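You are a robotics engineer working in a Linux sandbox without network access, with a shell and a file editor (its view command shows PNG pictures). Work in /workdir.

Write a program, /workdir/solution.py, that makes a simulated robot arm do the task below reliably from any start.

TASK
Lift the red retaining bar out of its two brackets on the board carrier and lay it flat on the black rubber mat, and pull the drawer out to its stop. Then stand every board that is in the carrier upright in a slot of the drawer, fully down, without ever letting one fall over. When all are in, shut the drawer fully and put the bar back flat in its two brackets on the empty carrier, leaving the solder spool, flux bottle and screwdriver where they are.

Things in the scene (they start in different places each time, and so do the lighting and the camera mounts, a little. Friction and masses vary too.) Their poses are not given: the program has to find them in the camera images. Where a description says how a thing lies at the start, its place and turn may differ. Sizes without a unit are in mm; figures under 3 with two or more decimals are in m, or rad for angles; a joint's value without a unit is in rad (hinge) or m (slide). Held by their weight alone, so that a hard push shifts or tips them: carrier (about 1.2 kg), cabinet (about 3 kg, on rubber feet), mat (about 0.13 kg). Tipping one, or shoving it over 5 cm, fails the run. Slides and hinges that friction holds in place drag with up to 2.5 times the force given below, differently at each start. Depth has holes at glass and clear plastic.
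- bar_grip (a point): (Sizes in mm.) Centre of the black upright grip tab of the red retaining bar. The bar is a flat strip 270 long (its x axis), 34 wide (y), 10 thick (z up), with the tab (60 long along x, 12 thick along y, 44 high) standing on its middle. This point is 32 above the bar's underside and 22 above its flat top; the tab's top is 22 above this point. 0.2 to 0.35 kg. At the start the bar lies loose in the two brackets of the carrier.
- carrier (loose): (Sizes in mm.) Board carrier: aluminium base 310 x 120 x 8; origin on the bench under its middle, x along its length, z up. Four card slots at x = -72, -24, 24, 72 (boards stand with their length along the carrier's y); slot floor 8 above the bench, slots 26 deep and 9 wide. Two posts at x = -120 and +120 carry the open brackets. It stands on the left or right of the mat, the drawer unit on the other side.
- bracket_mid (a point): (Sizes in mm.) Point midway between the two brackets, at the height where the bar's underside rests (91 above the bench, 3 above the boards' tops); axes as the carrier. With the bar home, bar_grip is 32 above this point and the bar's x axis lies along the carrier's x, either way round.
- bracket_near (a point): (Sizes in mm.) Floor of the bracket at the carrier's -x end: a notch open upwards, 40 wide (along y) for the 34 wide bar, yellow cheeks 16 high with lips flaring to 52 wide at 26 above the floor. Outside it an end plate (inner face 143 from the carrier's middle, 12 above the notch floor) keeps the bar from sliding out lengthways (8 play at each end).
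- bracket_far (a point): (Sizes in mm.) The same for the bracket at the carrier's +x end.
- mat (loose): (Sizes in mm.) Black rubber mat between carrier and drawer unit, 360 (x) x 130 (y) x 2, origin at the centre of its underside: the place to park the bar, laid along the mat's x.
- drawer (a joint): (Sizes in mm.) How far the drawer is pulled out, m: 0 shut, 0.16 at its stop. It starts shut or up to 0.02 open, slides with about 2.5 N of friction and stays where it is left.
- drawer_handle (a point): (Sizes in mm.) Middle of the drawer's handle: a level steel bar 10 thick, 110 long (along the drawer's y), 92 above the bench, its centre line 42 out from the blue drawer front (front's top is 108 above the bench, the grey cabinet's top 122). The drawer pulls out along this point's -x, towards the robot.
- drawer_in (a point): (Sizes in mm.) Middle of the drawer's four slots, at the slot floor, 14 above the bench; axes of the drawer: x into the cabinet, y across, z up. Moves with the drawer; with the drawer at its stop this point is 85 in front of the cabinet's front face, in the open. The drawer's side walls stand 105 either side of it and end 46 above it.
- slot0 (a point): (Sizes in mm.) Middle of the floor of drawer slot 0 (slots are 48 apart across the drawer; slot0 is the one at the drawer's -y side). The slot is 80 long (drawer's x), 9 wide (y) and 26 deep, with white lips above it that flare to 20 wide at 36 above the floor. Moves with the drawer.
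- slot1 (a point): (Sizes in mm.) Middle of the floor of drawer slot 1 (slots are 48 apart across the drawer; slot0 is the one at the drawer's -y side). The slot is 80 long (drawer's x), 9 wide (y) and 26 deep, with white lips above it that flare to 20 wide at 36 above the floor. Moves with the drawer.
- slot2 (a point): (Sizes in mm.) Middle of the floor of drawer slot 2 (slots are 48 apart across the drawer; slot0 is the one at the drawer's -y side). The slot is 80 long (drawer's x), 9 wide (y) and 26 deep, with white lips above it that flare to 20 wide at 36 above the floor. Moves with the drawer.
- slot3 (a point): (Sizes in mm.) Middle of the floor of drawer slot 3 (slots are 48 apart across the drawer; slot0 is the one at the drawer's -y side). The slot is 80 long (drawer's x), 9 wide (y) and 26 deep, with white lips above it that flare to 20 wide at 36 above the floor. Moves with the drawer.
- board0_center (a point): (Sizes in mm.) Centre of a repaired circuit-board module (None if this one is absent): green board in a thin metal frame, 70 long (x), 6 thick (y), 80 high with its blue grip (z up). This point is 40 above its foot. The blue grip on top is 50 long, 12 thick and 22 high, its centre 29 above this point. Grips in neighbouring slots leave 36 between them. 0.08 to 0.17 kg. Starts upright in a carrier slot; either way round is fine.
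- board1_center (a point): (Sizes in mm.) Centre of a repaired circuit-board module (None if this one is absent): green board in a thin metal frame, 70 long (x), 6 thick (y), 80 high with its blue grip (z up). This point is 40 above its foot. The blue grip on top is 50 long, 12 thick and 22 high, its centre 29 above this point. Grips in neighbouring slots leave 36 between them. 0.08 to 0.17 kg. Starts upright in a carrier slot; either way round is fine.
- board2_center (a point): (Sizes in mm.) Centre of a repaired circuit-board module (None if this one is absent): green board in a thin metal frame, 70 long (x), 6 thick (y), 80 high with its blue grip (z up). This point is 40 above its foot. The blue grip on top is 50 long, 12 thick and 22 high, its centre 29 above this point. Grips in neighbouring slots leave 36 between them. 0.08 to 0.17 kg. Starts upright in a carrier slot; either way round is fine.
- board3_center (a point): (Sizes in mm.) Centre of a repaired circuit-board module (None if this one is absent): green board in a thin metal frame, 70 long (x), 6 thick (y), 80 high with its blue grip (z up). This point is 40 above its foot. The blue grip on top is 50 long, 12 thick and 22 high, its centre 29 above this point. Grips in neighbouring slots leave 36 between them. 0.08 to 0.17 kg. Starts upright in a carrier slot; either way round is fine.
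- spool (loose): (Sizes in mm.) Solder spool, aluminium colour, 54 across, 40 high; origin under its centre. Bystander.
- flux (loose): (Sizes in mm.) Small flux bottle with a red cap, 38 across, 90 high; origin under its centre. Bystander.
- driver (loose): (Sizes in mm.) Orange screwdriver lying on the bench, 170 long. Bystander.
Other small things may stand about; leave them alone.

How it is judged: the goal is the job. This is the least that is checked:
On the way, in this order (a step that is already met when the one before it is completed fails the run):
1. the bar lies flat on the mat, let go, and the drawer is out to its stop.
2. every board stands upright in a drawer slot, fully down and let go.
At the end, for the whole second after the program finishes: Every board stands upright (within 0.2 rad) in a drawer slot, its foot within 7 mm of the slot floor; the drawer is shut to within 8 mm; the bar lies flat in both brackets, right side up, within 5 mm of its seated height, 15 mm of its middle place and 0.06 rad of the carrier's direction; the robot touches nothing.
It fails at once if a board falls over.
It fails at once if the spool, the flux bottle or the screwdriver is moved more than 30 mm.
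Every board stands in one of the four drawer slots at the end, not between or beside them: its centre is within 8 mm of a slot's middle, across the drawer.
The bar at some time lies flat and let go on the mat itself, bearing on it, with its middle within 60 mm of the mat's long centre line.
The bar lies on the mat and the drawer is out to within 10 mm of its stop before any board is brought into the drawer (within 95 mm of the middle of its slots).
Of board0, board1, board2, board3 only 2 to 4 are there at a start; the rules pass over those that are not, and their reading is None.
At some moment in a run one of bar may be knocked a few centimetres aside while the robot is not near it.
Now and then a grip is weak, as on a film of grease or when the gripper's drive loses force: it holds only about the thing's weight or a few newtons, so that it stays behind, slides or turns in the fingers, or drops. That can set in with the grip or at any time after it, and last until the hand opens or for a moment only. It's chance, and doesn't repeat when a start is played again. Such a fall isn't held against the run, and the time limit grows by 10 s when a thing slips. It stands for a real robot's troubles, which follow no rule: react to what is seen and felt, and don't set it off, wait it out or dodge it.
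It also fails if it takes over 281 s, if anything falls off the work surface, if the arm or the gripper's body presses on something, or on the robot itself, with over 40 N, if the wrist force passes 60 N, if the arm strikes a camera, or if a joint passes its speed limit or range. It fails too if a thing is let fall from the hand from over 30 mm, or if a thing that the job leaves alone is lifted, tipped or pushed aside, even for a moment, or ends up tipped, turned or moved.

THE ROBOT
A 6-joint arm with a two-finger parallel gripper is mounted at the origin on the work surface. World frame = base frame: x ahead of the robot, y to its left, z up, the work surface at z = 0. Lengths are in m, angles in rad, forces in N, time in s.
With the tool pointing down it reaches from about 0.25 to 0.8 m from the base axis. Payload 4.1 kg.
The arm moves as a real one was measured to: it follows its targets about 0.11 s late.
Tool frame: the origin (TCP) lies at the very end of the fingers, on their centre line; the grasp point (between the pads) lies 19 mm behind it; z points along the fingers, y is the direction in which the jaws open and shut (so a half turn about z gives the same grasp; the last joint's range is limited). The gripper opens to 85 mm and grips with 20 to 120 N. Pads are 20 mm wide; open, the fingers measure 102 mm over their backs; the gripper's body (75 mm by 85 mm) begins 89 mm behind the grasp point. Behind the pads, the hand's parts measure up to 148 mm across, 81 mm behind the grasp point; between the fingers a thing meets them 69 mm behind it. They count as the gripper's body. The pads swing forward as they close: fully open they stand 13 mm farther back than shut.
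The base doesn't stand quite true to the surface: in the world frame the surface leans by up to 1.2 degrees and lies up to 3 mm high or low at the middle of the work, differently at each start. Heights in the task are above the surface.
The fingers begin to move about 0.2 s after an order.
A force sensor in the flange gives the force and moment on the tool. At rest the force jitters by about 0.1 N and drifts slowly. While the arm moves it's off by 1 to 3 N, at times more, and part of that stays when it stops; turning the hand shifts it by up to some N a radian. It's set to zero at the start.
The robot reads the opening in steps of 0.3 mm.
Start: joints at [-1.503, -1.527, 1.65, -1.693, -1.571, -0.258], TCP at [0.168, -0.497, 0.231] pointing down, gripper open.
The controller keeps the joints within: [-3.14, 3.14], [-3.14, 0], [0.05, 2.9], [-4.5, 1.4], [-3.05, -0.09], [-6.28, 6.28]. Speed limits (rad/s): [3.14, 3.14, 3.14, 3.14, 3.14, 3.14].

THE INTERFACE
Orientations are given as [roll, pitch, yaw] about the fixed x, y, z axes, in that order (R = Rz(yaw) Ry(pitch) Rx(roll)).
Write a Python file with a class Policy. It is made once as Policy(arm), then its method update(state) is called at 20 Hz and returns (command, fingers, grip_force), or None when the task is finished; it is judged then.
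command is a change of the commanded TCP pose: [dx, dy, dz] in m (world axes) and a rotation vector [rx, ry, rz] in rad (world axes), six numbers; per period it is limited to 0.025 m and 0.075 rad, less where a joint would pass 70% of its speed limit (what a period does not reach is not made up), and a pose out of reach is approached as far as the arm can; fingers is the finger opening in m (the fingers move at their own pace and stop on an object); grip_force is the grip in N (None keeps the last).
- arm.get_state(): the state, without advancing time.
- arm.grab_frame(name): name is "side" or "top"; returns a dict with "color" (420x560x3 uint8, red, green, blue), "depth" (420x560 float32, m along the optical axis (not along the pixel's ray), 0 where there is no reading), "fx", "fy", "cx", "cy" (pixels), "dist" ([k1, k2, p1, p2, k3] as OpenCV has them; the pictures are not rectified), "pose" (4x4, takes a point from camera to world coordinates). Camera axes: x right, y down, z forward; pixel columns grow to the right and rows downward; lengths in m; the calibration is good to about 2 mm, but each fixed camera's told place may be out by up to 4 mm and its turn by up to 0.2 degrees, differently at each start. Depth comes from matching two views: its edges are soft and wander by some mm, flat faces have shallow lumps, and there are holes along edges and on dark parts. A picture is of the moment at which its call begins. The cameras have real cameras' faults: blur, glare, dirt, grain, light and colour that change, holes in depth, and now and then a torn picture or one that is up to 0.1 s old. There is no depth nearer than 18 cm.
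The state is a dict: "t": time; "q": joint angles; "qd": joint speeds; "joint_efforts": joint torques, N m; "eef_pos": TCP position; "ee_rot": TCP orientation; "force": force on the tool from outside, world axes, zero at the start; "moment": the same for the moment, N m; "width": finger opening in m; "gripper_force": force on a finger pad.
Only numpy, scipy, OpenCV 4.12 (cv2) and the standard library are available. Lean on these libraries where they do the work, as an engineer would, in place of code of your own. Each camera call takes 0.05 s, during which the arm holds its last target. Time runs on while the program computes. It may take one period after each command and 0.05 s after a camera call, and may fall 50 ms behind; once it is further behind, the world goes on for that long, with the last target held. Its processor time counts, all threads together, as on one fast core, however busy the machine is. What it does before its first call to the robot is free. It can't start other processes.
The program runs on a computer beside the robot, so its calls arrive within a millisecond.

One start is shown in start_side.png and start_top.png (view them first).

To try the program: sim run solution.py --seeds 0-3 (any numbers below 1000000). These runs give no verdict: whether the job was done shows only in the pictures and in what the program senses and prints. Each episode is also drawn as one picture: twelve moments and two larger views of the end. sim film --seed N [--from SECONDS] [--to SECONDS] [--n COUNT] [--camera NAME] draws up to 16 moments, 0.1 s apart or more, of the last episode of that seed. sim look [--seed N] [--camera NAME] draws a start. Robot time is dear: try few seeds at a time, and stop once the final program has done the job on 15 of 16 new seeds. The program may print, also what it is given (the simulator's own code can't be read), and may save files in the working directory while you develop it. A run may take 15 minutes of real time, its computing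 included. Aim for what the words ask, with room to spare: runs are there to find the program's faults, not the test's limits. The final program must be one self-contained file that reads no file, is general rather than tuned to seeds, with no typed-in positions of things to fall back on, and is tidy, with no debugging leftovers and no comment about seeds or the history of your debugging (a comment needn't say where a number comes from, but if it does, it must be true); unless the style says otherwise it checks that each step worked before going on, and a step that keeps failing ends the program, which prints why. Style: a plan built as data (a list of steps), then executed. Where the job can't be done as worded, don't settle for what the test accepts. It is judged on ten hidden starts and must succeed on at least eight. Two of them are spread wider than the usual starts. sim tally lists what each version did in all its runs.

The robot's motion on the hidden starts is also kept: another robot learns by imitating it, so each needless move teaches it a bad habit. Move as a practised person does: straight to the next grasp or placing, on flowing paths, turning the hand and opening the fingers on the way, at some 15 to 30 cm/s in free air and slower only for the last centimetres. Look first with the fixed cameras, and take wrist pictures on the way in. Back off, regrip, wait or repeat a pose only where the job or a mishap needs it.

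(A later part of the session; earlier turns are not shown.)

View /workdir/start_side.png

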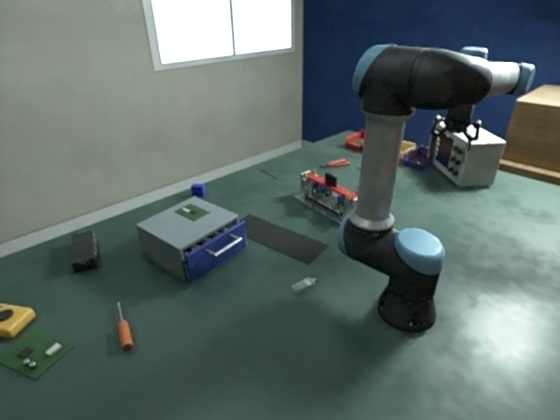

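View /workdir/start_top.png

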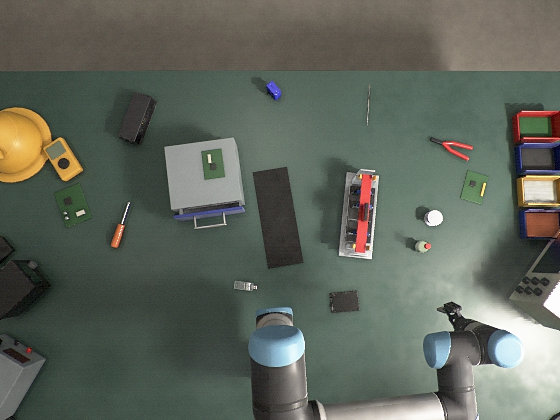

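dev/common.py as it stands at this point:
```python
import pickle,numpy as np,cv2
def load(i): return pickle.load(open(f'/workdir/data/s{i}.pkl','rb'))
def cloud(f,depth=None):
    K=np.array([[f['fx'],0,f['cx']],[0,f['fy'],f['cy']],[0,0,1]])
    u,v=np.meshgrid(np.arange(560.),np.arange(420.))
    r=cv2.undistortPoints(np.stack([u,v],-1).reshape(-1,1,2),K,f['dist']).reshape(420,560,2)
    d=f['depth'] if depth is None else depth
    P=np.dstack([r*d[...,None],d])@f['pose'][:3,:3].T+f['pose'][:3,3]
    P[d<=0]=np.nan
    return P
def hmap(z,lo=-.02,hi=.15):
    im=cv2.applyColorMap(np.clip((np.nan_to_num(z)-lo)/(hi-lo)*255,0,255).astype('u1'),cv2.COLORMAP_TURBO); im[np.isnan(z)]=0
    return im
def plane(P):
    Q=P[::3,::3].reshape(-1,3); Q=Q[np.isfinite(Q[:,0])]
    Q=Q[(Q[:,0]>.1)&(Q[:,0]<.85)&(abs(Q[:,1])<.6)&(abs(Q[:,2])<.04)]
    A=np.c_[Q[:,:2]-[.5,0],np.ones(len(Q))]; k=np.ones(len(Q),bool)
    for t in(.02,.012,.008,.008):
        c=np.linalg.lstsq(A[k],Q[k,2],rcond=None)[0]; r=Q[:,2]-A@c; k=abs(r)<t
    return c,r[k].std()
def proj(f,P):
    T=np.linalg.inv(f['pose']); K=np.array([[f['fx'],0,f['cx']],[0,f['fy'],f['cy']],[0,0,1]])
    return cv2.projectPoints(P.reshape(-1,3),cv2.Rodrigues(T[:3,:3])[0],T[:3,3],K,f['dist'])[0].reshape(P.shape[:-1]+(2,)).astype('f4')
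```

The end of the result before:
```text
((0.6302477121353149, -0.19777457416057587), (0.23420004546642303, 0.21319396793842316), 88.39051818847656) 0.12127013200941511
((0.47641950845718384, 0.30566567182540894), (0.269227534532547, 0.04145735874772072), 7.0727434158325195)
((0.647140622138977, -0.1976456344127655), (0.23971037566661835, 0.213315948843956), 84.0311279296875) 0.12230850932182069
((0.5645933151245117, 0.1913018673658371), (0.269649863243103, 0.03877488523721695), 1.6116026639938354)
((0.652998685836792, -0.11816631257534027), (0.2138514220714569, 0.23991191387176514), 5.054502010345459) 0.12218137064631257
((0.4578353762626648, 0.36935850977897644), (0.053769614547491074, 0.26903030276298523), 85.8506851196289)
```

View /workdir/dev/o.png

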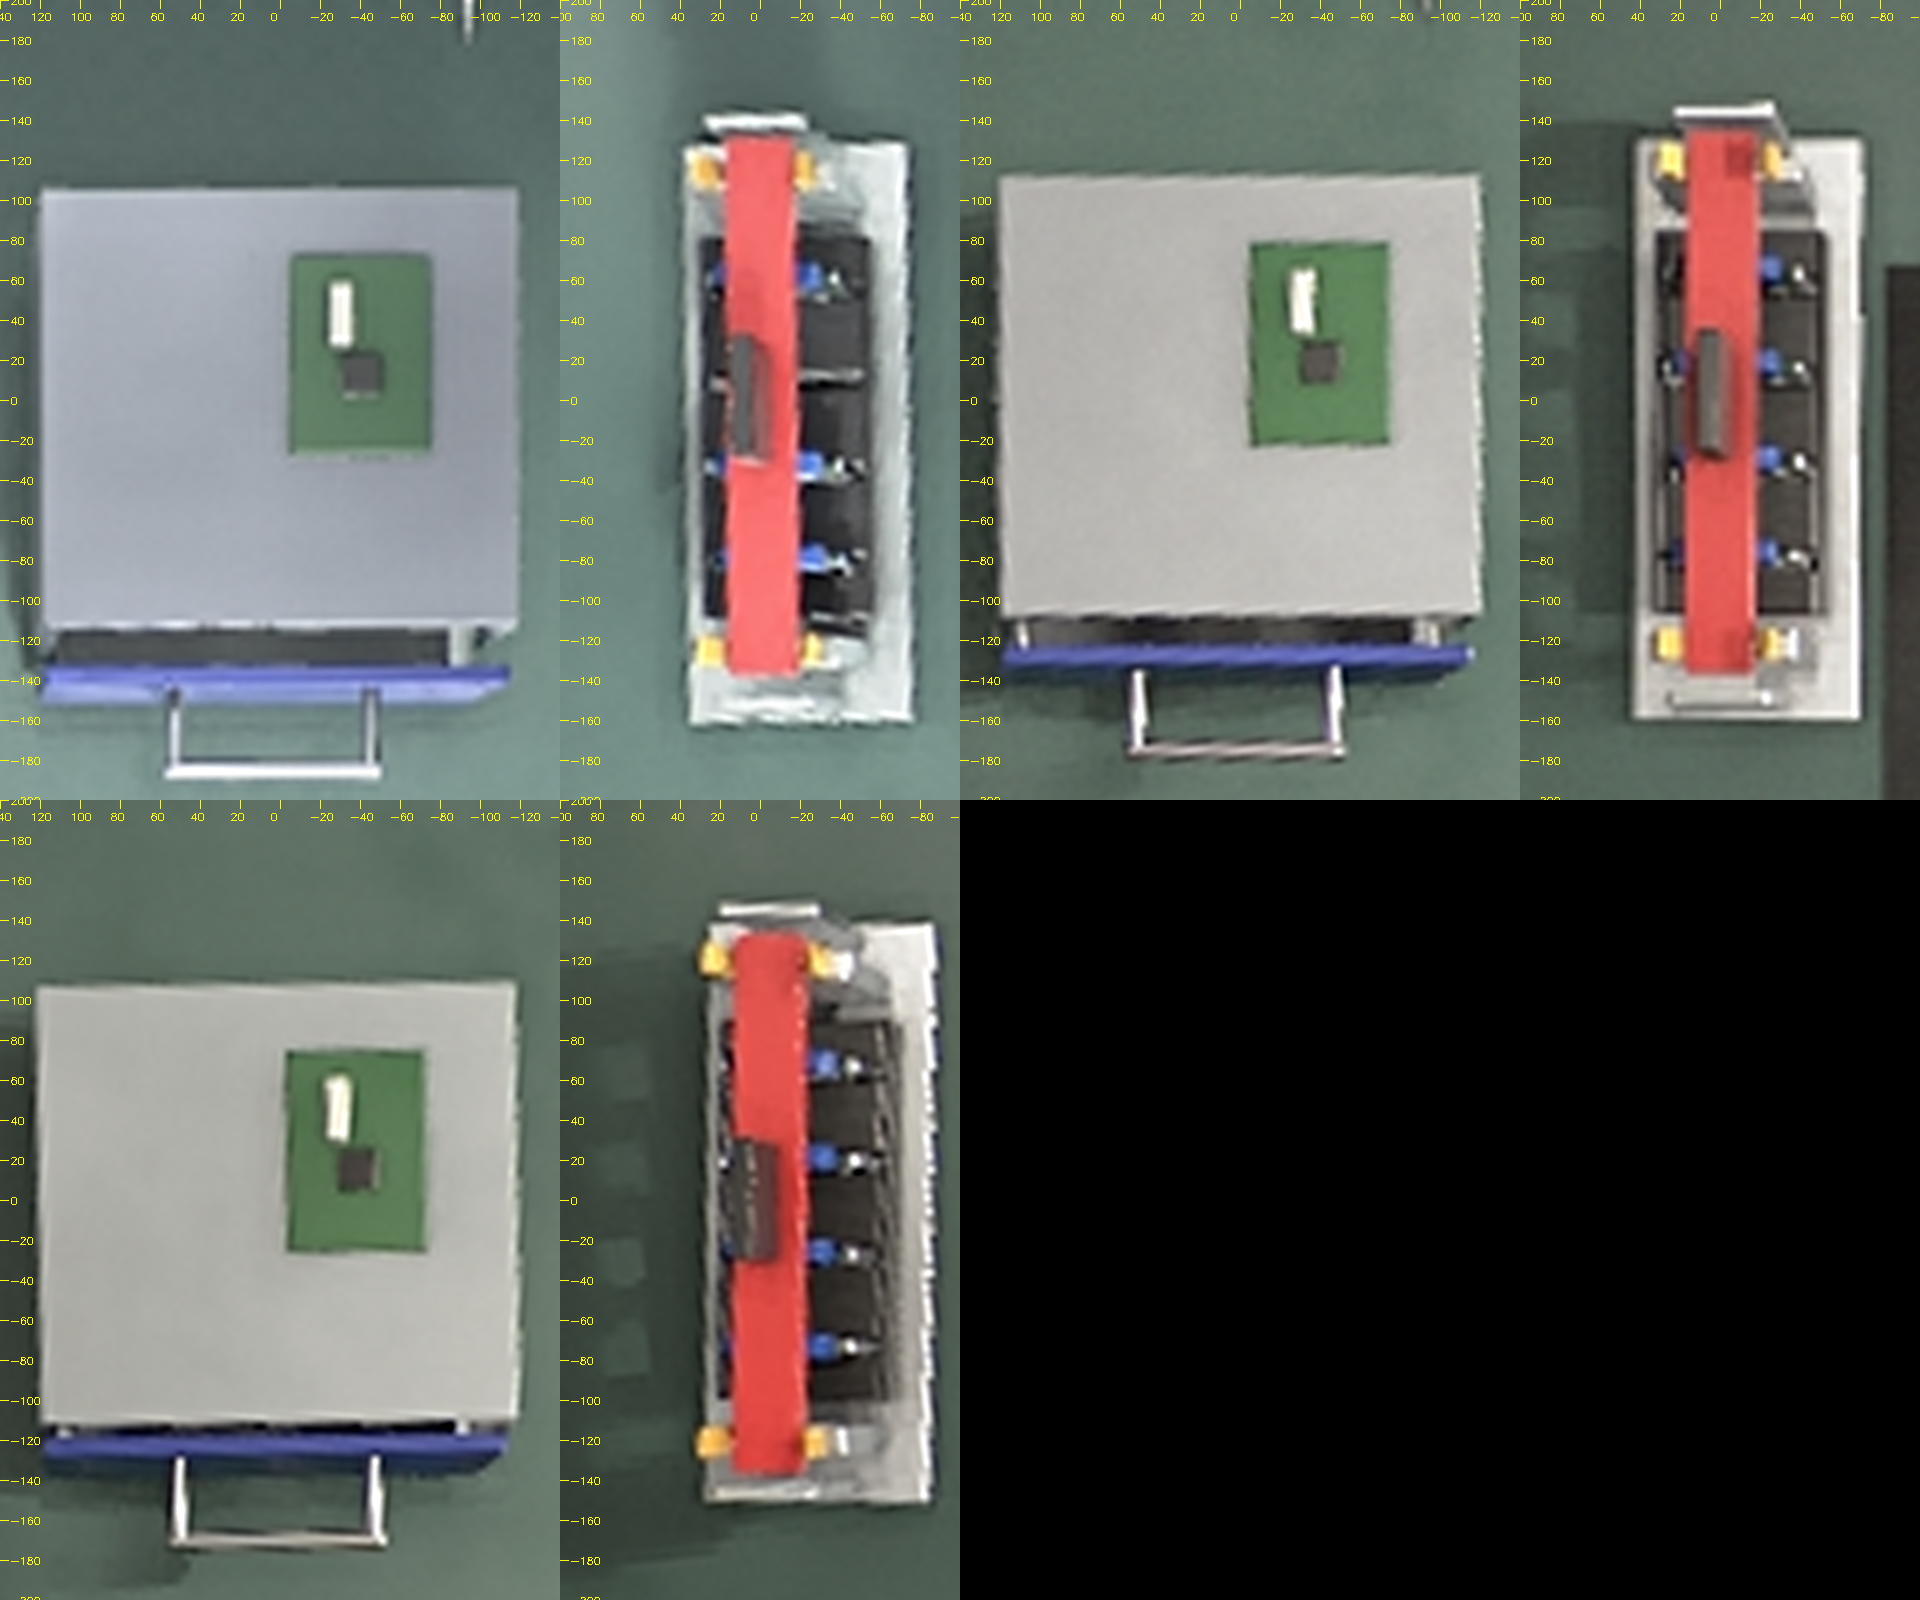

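```bash
cd /workdir; cat > dev/vis.py <<'E'
import cv2
import numpy as np
from scipy.spatial.transform import Rotation

cv2.setNumThreads(1)

# Sizes of the things, m.
BAR_SIZE = (0.270, 0.034, 0.010)
BAR_SEAT = 0.091
MAT_SIZE = (0.360, 0.130, 0.002)
CABINET_SIZE = (0.218, 0.238, 0.122)
HANDLE_HEIGHT = 0.092
SLOT_OFFSETS = (-0.072, -0.024, 0.024, 0.072)
CARRIER_FLOOR = 0.008
BOARD_HEIGHT = 0.080
ARM_ABOVE = 0.17

GREY, RED, BLUE, YELLOW, MATT = range(5)


def axes(yaw):
    """Unit x and y axes of a frame turned by yaw."""
    c, s = np.cos(yaw), np.sin(yaw)
    return np.array([c, s]), np.array([-s, c])


def shifted(pose, along, across=0.0):
    """A planar pose (x, y, yaw) moved along its own axes."""
    x, y = axes(pose[2])
    return np.append(pose[:2] + along * x + across * y, pose[2])


def relative(pose, point):
    """A point's coordinates in the frame of a planar pose."""
    return np.array(axes(pose[2])) @ (np.asarray(point)[:2] - pose[:2])


def fold(angle, period=np.pi):
    """The angle nearest zero that differs from this one by whole periods."""
    return (angle + period / 2) % period - period / 2


def edge(channel, a, b, z, sign=1.0, pitch=0.008):
    """Model rows (x, y, z, nx, ny, channel) for an edge a->b that is brighter on its left."""
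    a, b = np.array(a), np.array(b)
    length = np.linalg.norm(b - a)
    count = max(2, round(length / pitch))
    nx, ny = sign * np.array([a[1] - b[1], b[0] - a[0]]) / length
    return [(*(a + (b - a) * (i + 0.5) / count), z, nx, ny, channel) for i in range(count)]


def outline(channel, size, z, centre=(0.0, 0.0), sign=1.0, pitch=0.008):
    """Model rows for a level rectangle that is brighter inside."""
    corners = np.array([(1, 1), (-1, 1), (-1, -1), (1, -1)]) * np.array(size[:2]) / 2 + centre
    return [row for i in range(4) for row in edge(channel, corners[i - 1], corners[i], z, sign, pitch)]


def bar_model(underside):
    rows = outline(RED, BAR_SIZE, underside + 0.007, pitch=0.005)
    return np.array([row for row in rows if abs(row[0]) > 0.045])


CARRIER_MODEL = np.array(
    outline(GREY, (0.310, 0.120), 0.007, pitch=0.012)
    + [row for x in (-0.12, 0.12) for y in (-0.026, 0.026)
       for row in outline(YELLOW, (0.016, 0.012), 0.112, (x, y), pitch=0.004)])
MAT_MODEL = np.array(outline(MATT, MAT_SIZE, MAT_SIZE[2], pitch=0.02))
CABINET_MODEL = np.array(outline(GREY, CABINET_SIZE, CABINET_SIZE[2]))
HANDLE_MODEL = np.array(
    outline(GREY, (0.009, 0.110), HANDLE_HEIGHT, pitch=0.004)
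    + [row for y in (-0.05, 0.05) for row in outline(GREY, (0.030, 0.008), HANDLE_HEIGHT, (0.02, y), pitch=0.003)
       if row[4]])
GRIP_MODEL = np.array(outline(BLUE, (0.012, 0.050), CARRIER_FLOOR + BOARD_HEIGHT - 0.003, pitch=0.003))


class Camera:
    """A fixed camera: straightens its pictures and relates them to the bench it sees."""

    def __init__(self, frame):
        self.matrix = np.array([[frame["fx"], 0, frame["cx"]], [0, frame["fy"], frame["cy"]], [0, 0, 1]])
        rows, cols = frame["depth"].shape
        self.maps = cv2.initUndistortRectifyMap(self.matrix, frame["dist"], None, self.matrix,
                                                (cols, rows), cv2.CV_32FC1)
        u, v = np.meshgrid(np.arange(cols), np.arange(rows))
        self.rays = (np.dstack([u, v, np.ones_like(u)]) @ np.linalg.inv(self.matrix).T).astype(np.float32)
        self.pose = frame["pose"]
        self.plane = self._fit_bench(self.cloud(frame["depth"]))
        self.pose = np.linalg.inv(bench_frame(self.plane)) @ self.pose
        self.projection = (self.matrix @ np.linalg.inv(self.pose)[:3]).astype(np.float32)

    def cloud(self, depth):
        depth = cv2.remap(depth, *self.maps, cv2.INTER_NEAREST)
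        points = cv2.transform(self.rays * depth[..., None], self.pose[:3])
        points[depth <= 0] = np.nan
        return points

    @staticmethod
    def _fit_bench(cloud):
        """The bench as z = a x + b y + c."""
        points = cloud[::3, ::3].reshape(-1, 3)
        points = points[within_reach(points) & (abs(points[:, 2]) < 0.04)]
        design = np.column_stack([points[:, :2], np.ones(len(points))])
        keep = np.ones(len(points), bool)
        for band in (0.02, 0.012, 0.008, 0.008):
            plane = np.linalg.lstsq(design[keep], points[keep, 2], rcond=None)[0]
            keep = abs(points[:, 2] - design @ plane) < band
        return plane


def within_reach(points):
    return (points[..., 0] > 0.15) & (np.hypot(points[..., 0], points[..., 1]) < 0.92) & (abs(points[..., 1]) < 0.65)


def bench_frame(plane):
    """The transform from the bench's frame (z = 0 on its surface) to the world."""
    frame = np.eye(4)
    frame[:3, :3] = Rotation.from_rotvec([plane[1], -plane[0], 0]).as_matrix()
    frame[2, 3] = plane[2]
    return frame


class View:
    """Some frames of one camera, averaged, to which outlines of known things are fitted."""

    def __init__(self, camera, frames):
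        self.camera = camera
        colour = sum(frame["color"].astype(np.float32) for frame in frames) / (255 * len(frames))
        colour = cv2.GaussianBlur(cv2.remap(colour, *camera.maps, cv2.INTER_LINEAR), (0, 0), 0.6)
        self.cloud = camera.cloud(frames[-1]["depth"])
        self.height = self.cloud[..., 2]
        r, g, b = cv2.split(colour)
        grey = (r + g + b) / 3
        green = (g - r) / (grey + 0.1)
        bench = (within_reach(self.cloud) & (abs(self.height) < 0.01))[::4, ::4]
        matt = (np.clip(1 - grey / np.median(grey[::4, ::4][bench]), 0, 0.4)
                + 0.3 * np.clip(1 - green / np.median(green[::4, ::4][bench]), 0, 1))
        self.channels = [grey, np.maximum(r - g - abs(g - b), 0), np.maximum(b - np.maximum(r, g), 0),
                         np.maximum(np.minimum(r, g) - b, 0), matt]
        arm = cv2.dilate((self.height > ARM_ABOVE).astype(np.uint8), np.ones((7, 7), np.uint8)) > 0
        for channel in self.channels:
            channel[arm] = np.nan

    def contrasts(self, model, poses, gap):
        """For each pose and model row, the step in the picture across that edge; NaN if hidden."""
        poses = np.atleast_2d(poses)
        c, s = np.cos(poses[:, 2:]), np.sin(poses[:, 2:])
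        p = self.camera.projection
        columns = np.stack([c * p[:, 0] + s * p[:, 1], c * p[:, 1] - s * p[:, 0],
                            np.broadcast_to(p[:, 2], (len(poses), 3)), poses[:, :2] @ p[:, :2].T + p[:, 3]], axis=2)
        columns = columns.transpose(1, 0, 2).astype(np.float32)
        steps = np.zeros((len(poses), len(model)), np.float32)
        for channel in np.unique(model[:, 5]):
            rows = model[:, 5] == channel
            for side in (1, -1):
                points = np.column_stack([model[rows, :2] + side * gap * model[rows, 3:5], model[rows, 2],
                                          np.ones(rows.sum())]).astype(np.float32)
                u, v, w = columns @ points.T
                steps[:, rows] += side * cv2.remap(self.channels[int(channel)], u / w, v / w, cv2.INTER_LINEAR)
        return steps

    def fit(self, model, guess, span, step=0.003):
        """Coarse-to-fine search within span (along, across, yaw) of the guess: the pose and its steps."""
        radius = np.linalg.norm(model[:, :2], axis=1).max()
        best, span = np.array(guess, float), np.array(span, float)
        while step > 0.0002:
            pitch = np.array([step, step, step / radius])
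            counts = np.ceil(span / pitch - 1e-6)
            grid = np.stack(np.meshgrid(*[np.arange(-n, n + 1) * d for n, d in zip(counts, pitch)]), -1).reshape(-1, 3)
            poses = best + np.column_stack([grid[:, :2] @ np.array(axes(best[2])), grid[:, 2]])
            steps = self.contrasts(model, poses, max(0.003, 0.8 * step))
            winner = np.argmax(np.nansum(steps / (1 + abs(steps) / 0.4), axis=1))
            best = poses[winner]
            span = np.where(span > 0, pitch * 1.2, 0)
            step /= 2.5
        return best, steps[winner]

    def blobs(self, mask, join, trim):
        """Planar pose, length and width of each patch of the mask that the arm could reach."""
        mask = (mask & within_reach(self.cloud)).astype(np.uint8)
        patches = cv2.morphologyEx(mask, cv2.MORPH_CLOSE, np.ones((join, join), np.uint8))
        patches = cv2.morphologyEx(patches, cv2.MORPH_OPEN, np.ones((trim, trim), np.uint8))
        count, labels, stats, _ = cv2.connectedComponentsWithStats(patches)
        for label in np.flatnonzero(stats[1:, cv2.CC_STAT_AREA] > 150) + 1:
            centre, (a, b), angle = cv2.minAreaRect(self.cloud[(labels == label) & (mask > 0)][:, :2].copy())
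            yield np.array([*centre, fold(np.radians(angle + (90 if b > a else 0)))]), max(a, b), min(a, b)

    def best_blob(self, mask, size, join, trim):
        found = [(np.hypot(length - max(size), width - min(size)), pose)
                 for pose, length, width in self.blobs(mask, join, trim)]
        misfit, pose = min(found, key=lambda item: item[0], default=(np.inf, None))
        return pose if misfit < 0.07 else None
E
cat > dev/t1.py <<'E'
from common import *; from vis import *; import time,sys,glob
def draw(im,cam,model,pose,S,col):
    x,y=axes(pose[2]); P=np.c_[pose[:2]+model[:,:1]*x+model[:,1:2]*y,model[:,2],np.ones(len(model))]@cam.projection.T
    for u,v in P[:,:2]/P[:,2:]: cv2.circle(im,(int((u+.5)*S),int((v+.5)*S)),1,col,-1)
ims=[]
for i in range(12):
    st,fr=load(i); t=time.process_time()
    cam=Camera(fr['top'][0]); t1=time.process_time(); v=View(cam,fr['top']); t2=time.process_time()
    cab=v.best_blob(abs(v.height-.122)<.013,CABINET_SIZE[:2],3,9); cab[2]=fold(cab[2],np.pi/2)
    bar=v.best_blob((abs(v.height-.105)<.03)&(v.cloud[...,2]>0)&(np.hypot(*(v.cloud[...,:2]-cab[:2]).T).T>.2),(.29,.07),5,3)
    b0=bar.copy()
    bar,sb=v.fit(bar_model(BAR_SEAT),bar,(.03,.03,.2),.006)
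    car,sc=v.fit(CARRIER_MODEL,bar,(.009,.006,.03))
    cab,sk=v.fit(CABINET_MODEL,cab,(.012,.012,.08))
    han,sh=v.fit(HANDLE_MODEL,shifted(cab,-.109-.05-.01),(.018,.006,0),.002)
    t3=time.process_time()
    mid=np.append((cab[:2]+car[:2])/2,0)
    mat,sm=v.fit(MAT_MODEL,mid,(.18,.15,.6),.014); t4=time.process_time()
    mm=lambda a:(np.array(a)*1000).round(1)
    print(i,'bar',bar.round(3),'in car',mm(relative(car,bar)),mm(bar[2]-car[2]),'cab',cab.round(3),'han',mm(relative(cab,han)),'mat',mat.round(3),'| sc',[round(float(np.nanmedian(s)),2) for s in(sb,sc,sk,sh,sm)],np.round(np.diff([t,t1,t2,t3,t4]),3))
    sc_=Camera(fr['side'][0]); sv=View(sc_,fr['side']); b2,s2=sv.fit(bar_model(BAR_SEAT),bar,(.015,.015,.03)); print('     side bar',mm(b2-bar),np.nanmedian(s2),np.isnan(s2).mean())
    S=2; im=cv2.resize(cv2.remap(fr['top'][0]['color'][:,:,::-1].copy(),*cam.maps,1),None,fx=S,fy=S,interpolation=cv2.INTER_CUBIC)
    for m,p,c in((bar_model(BAR_SEAT),bar,(255,255,0)),(CARRIER_MODEL,car,(255,0,255)),(CABINET_MODEL,cab,(0,0,255)),(HANDLE_MODEL,han,(0,0,255)),(MAT_MODEL,mat,(0,255,255))): draw(im,cam,m,p,S,c)
    ims.append(im[110*S:290*S,100*S:410*S])
cv2.imwrite('dev/o.png',np.vstack([np.hstack(ims[i*3:i*3+3]) for i in range(4)]))
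E
cd dev; mkdir -p dev; cd ..; OMP_NUM_THREADS=1 OPENBLAS_NUM_THREADS=1 python3 dev/t1.py; rmdir dev/dev
```

View /workdir/dev/o.png

```text
0 bar [ 0.541 -0.172 -0.145] in car [-4.3  0.7] 2.9 cab [0.677 0.422 0.066] han [-167.8    0.3] mat [0.688 0.004 0.223] | sc [0.33, 0.22, 0.2, 0.27, 0.4] [0.248 0.073 0.097 0.193]
     side bar [ 1.8 -5.1 -8.8] 0.08077712 0.0
1 bar [0.474 0.305 0.134] in car [ 3. -0.] 0.0 cab [ 0.626 -0.197 -0.031] han [-178.7   -1.2] mat [0.615 0.111 0.253] | sc [0.33, 0.19, 0.26, 0.27, 0.34] [0.082 0.06  0.049 0.067]
     side bar [ 1.9 -8.8  0. ] 0.103730105 0.0
Traceback (most recent call last):
  File "/workdir/dev/t1.py", line 11, in <module>
    b0=bar.copy()
       ^^^^^^^^
AttributeError: 'NoneType' object has no attribute 'copy'
```

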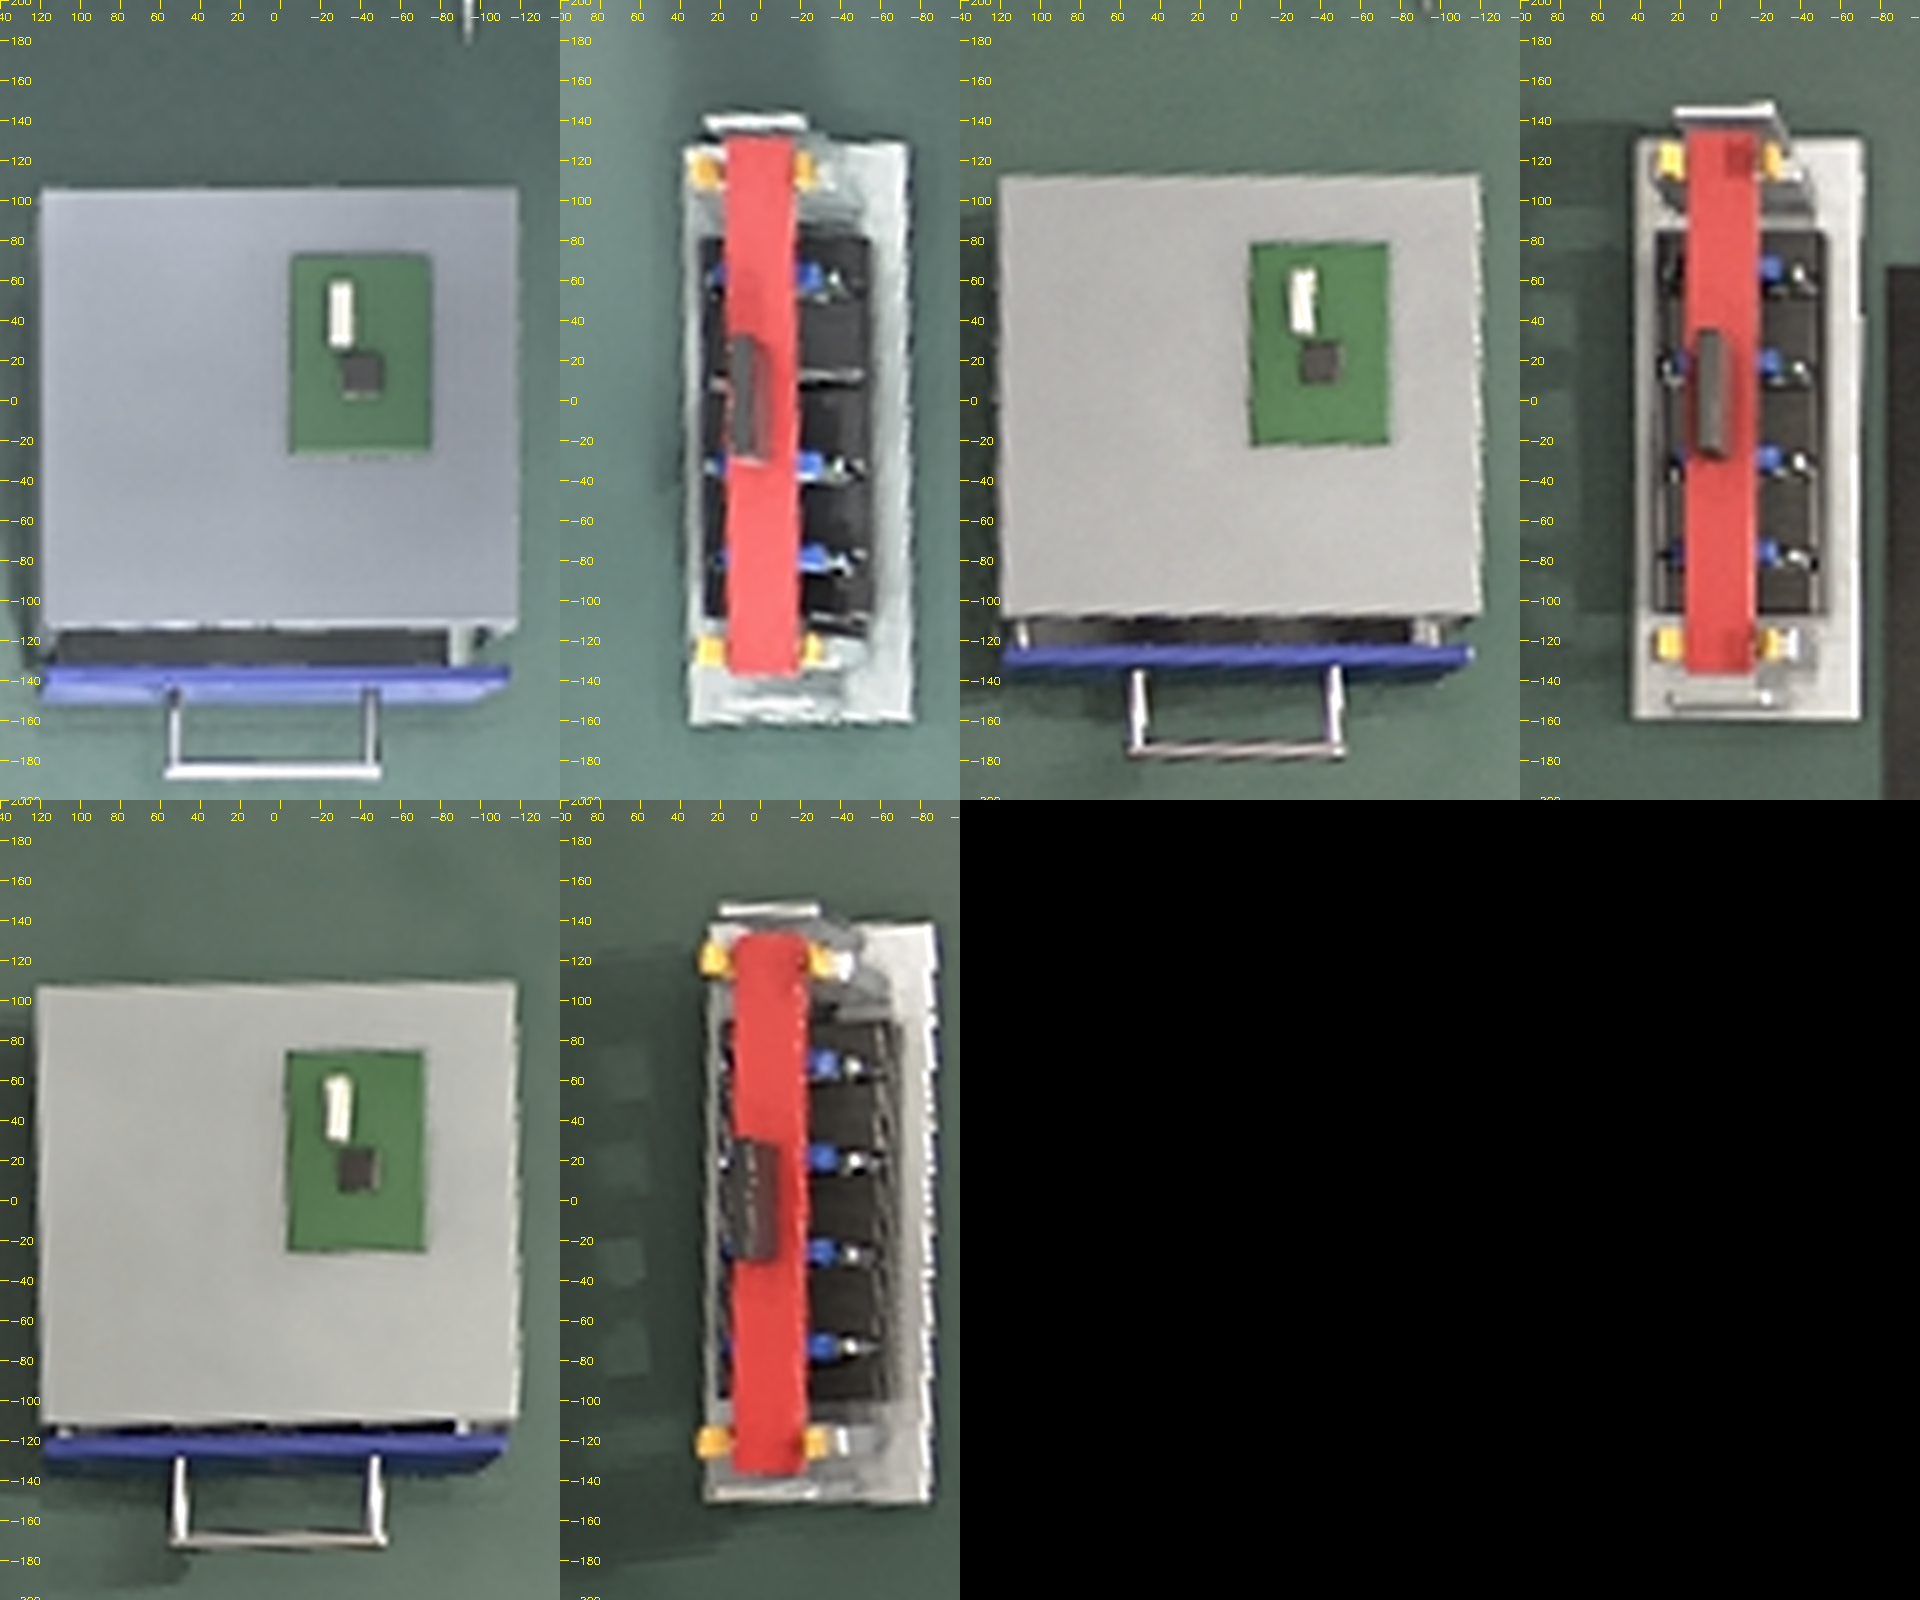

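```bash
cd /workdir; sed -i 's/^    bar=v.best_blob.*/    bar=v.best_blob(abs(v.height-.11)<.04,(.29,.07),3,3)/' dev/t1.py; export OMP_NUM_THREADS=1 OPENBLAS_NUM_THREADS=1; python3 dev/t1.py
```

View /workdir/dev/o.png

```text
0 bar [ 0.54  -0.172 -0.145] in car [-4.8  0.7] 2.9 cab [0.677 0.422 0.066] han [-167.8    0.3] mat [0.689 0.004 0.223] | sc [0.33, 0.21, 0.2, 0.27, 0.4] [0.34  0.106 0.045 0.186]
     side bar [ 2.7 -5.3  1.8] 0.07930978 0.0
1 bar [0.474 0.306 0.132] in car [ 3. -0.] -2.9 cab [ 0.626 -0.197 -0.031] han [-178.7   -1.2] mat [0.616 0.111 0.253] | sc [0.33, 0.19, 0.26, 0.27, 0.33] [0.05  0.138 0.032 0.092]
     side bar [ 1.9 -8.8  3.5] 0.10402563 0.0
Traceback (most recent call last):
  File "/workdir/dev/t1.py", line 11, in <module>
    b0=bar.copy()
       ^^^^^^^^
AttributeError: 'NoneType' object has no attribute 'copy'
```

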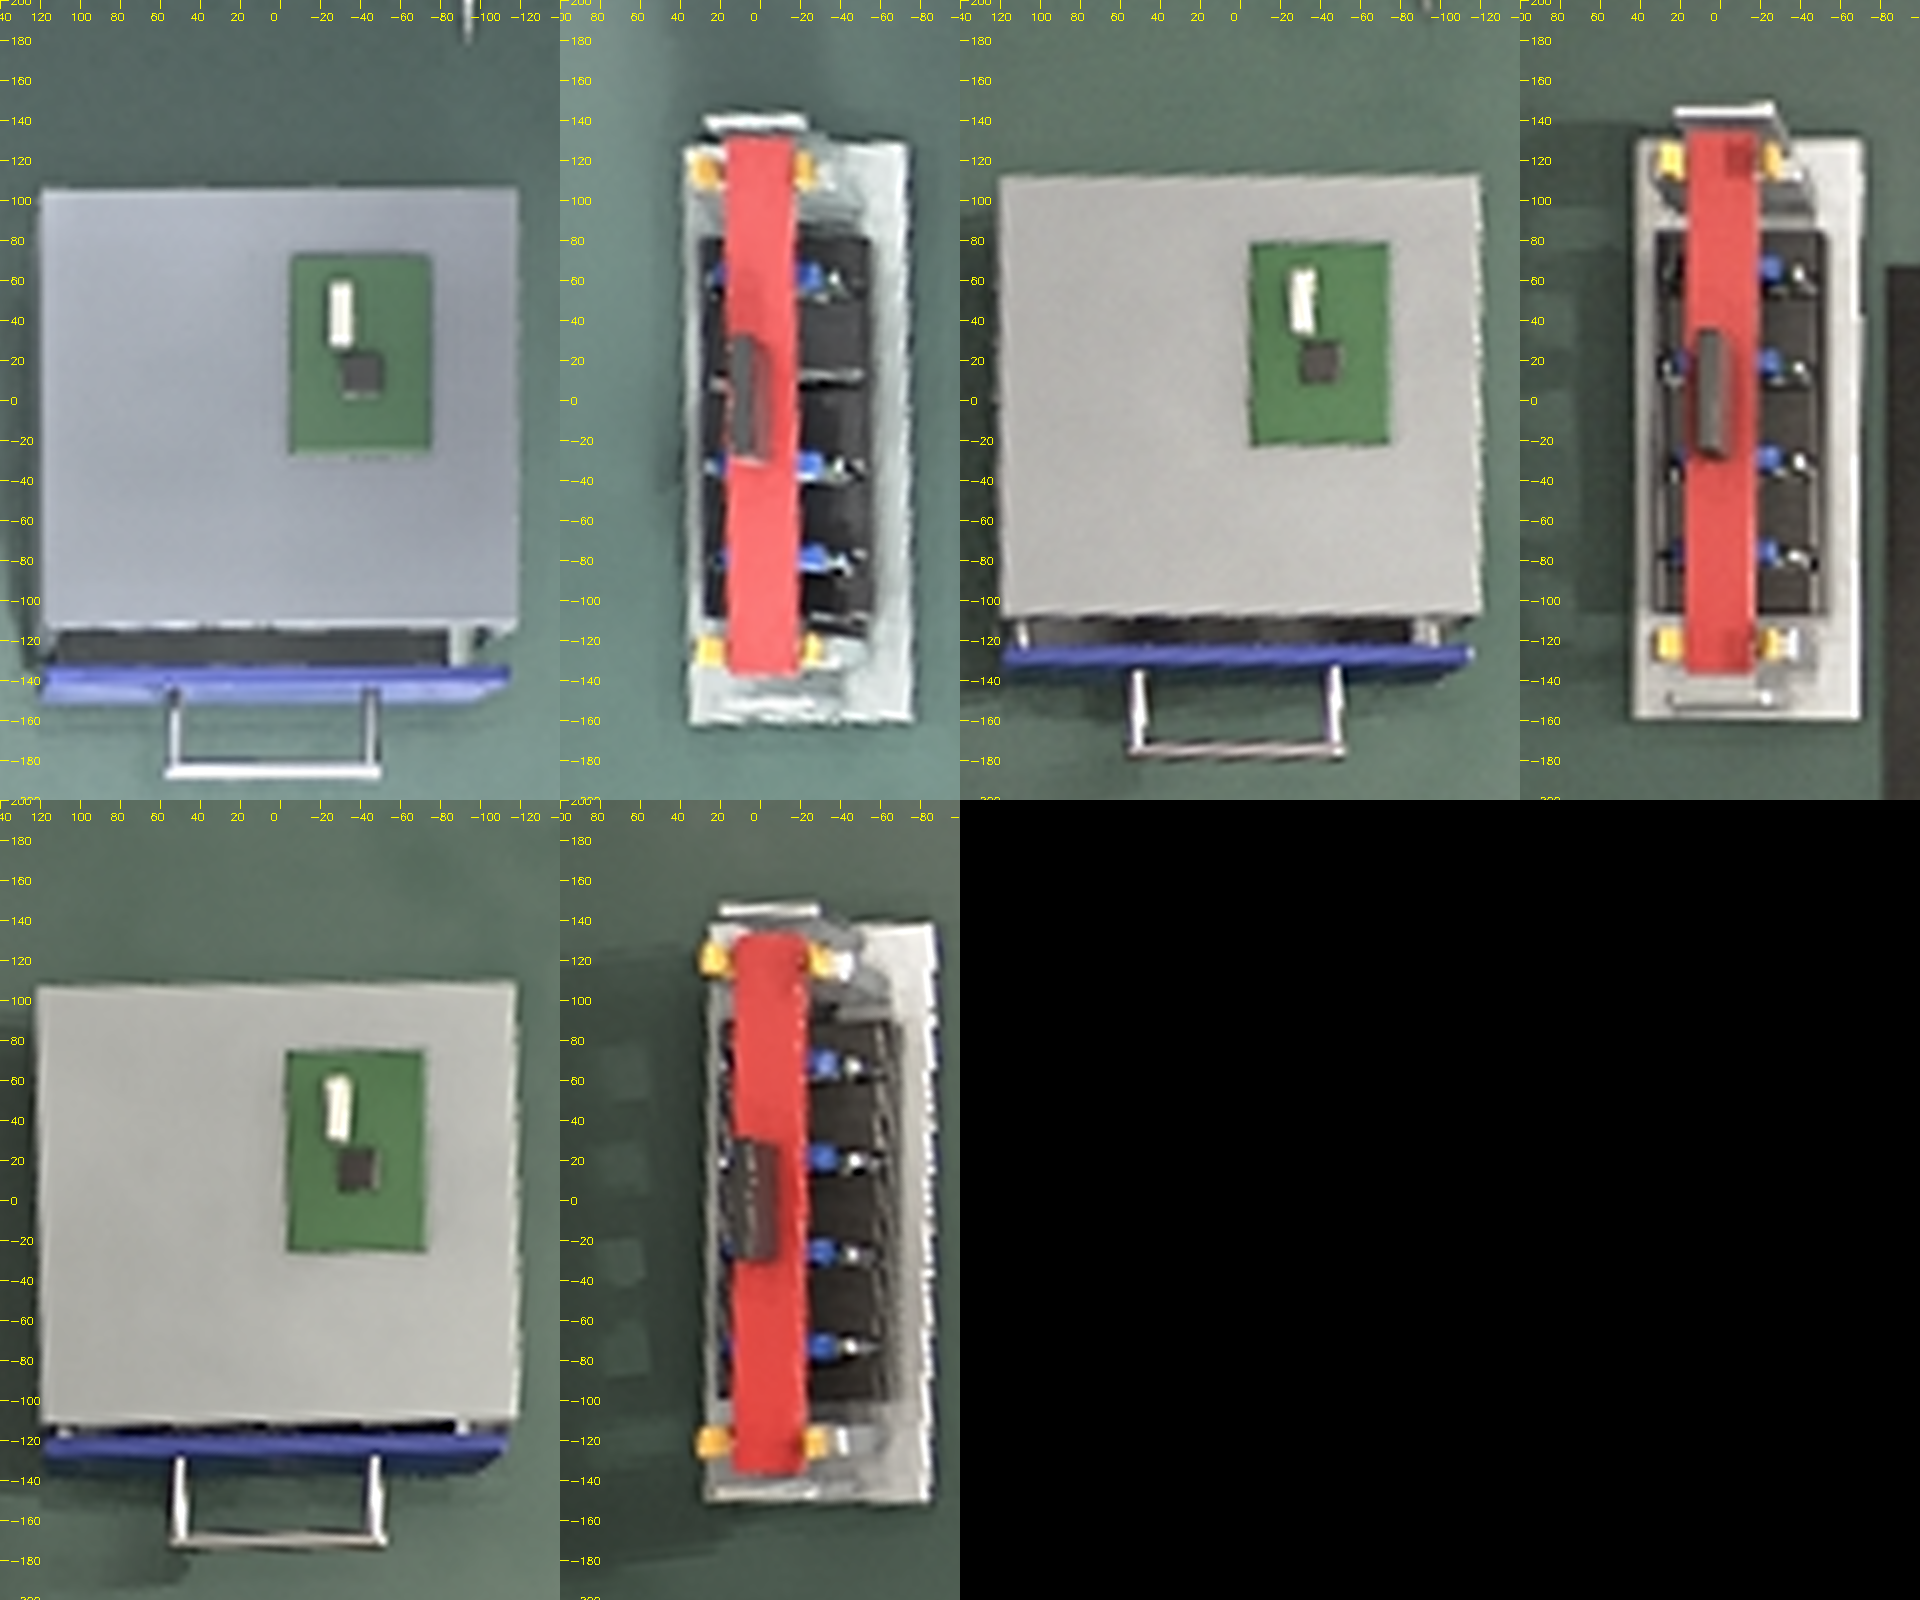

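```bash
cd /workdir; cat > dev/t2.py <<'E'
from common import *; from vis import *
ims=[]
for i in range(12):
    st,fr=load(i); cam=Camera(fr['top'][0]); v=View(cam,fr['top'])
    print(i,[(p.round(2),round(a,3),round(b,3)) for p,a,b in v.blobs(abs(v.height-.11)<.04,3,3)])
    ims.append(hmap(v.height)[90:300,60:460])
cv2.imwrite('dev/o.png',np.vstack([np.hstack(ims[i*3:i*3+3]) for i in range(4)]))
E
python3 dev/t2.py
```

View /workdir/dev/o.png

```text
0 [(array([ 0.67,  0.43, -1.49]), 0.258, 0.251), (array([ 0.55, -0.17, -0.13]), 0.308, 0.067)]
1 [(array([ 0.63, -0.21,  1.54]), 0.257, 0.228), (array([0.48, 0.31, 0.12]), 0.284, 0.072)]
2 [(array([ 0.76,  0.15, -0.14]), 0.256, 0.25), (array([ 0.65, -0.3 ,  0.37]), 0.073, 0.061), (array([ 0.5 , -0.28, -0.08]), 0.186, 0.054)]
3 [(array([ 0.66, -0.2 ,  1.47]), 0.252, 0.231), (array([0.57, 0.19, 0.03]), 0.283, 0.063)]
4 [(array([0.71, 0.32, 1.47]), 0.261, 0.237), (array([ 0.52, -0.31, -0.1 ]), 0.286, 0.072), (array([0.57, 0.33, 1.47]), 0.223, 0.015)]
5 [(array([ 0.68, -0.25, -0.14]), 0.256, 0.252), (array([ 0.56,  0.2 , -0.07]), 0.285, 0.072)]
6 [(array([0.7 , 0.29, 1.5 ]), 0.259, 0.23), (array([ 0.51, -0.29, -0.03]), 0.285, 0.067)]
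7 [(array([ 0.65, -0.12, -1.49]), 0.253, 0.25), (array([ 0.46,  0.36, -0.06]), 0.299, 0.074)]
8 [(array([ 0.74,  0.26, -0.06]), 0.257, 0.254), (array([ 0.49, -0.34,  0.04]), 0.299, 0.073)]
9 [(array([ 0.64, -0.29, -1.45]), 0.254, 0.244), (array([0.51, 0.35, 0.07]), 0.273, 0.074)]
10 [(array([ 0.68,  0.35, -1.46]), 0.26, 0.246), (array([ 0.55, -0.21, -0.  ]), 0.22, 0.072)]
11 [(array([0.61, 0.23, 1.46]), 0.254, 0.245), (array([ 0.44, -0.35, -0.13]), 0.288, 0.069)]
```

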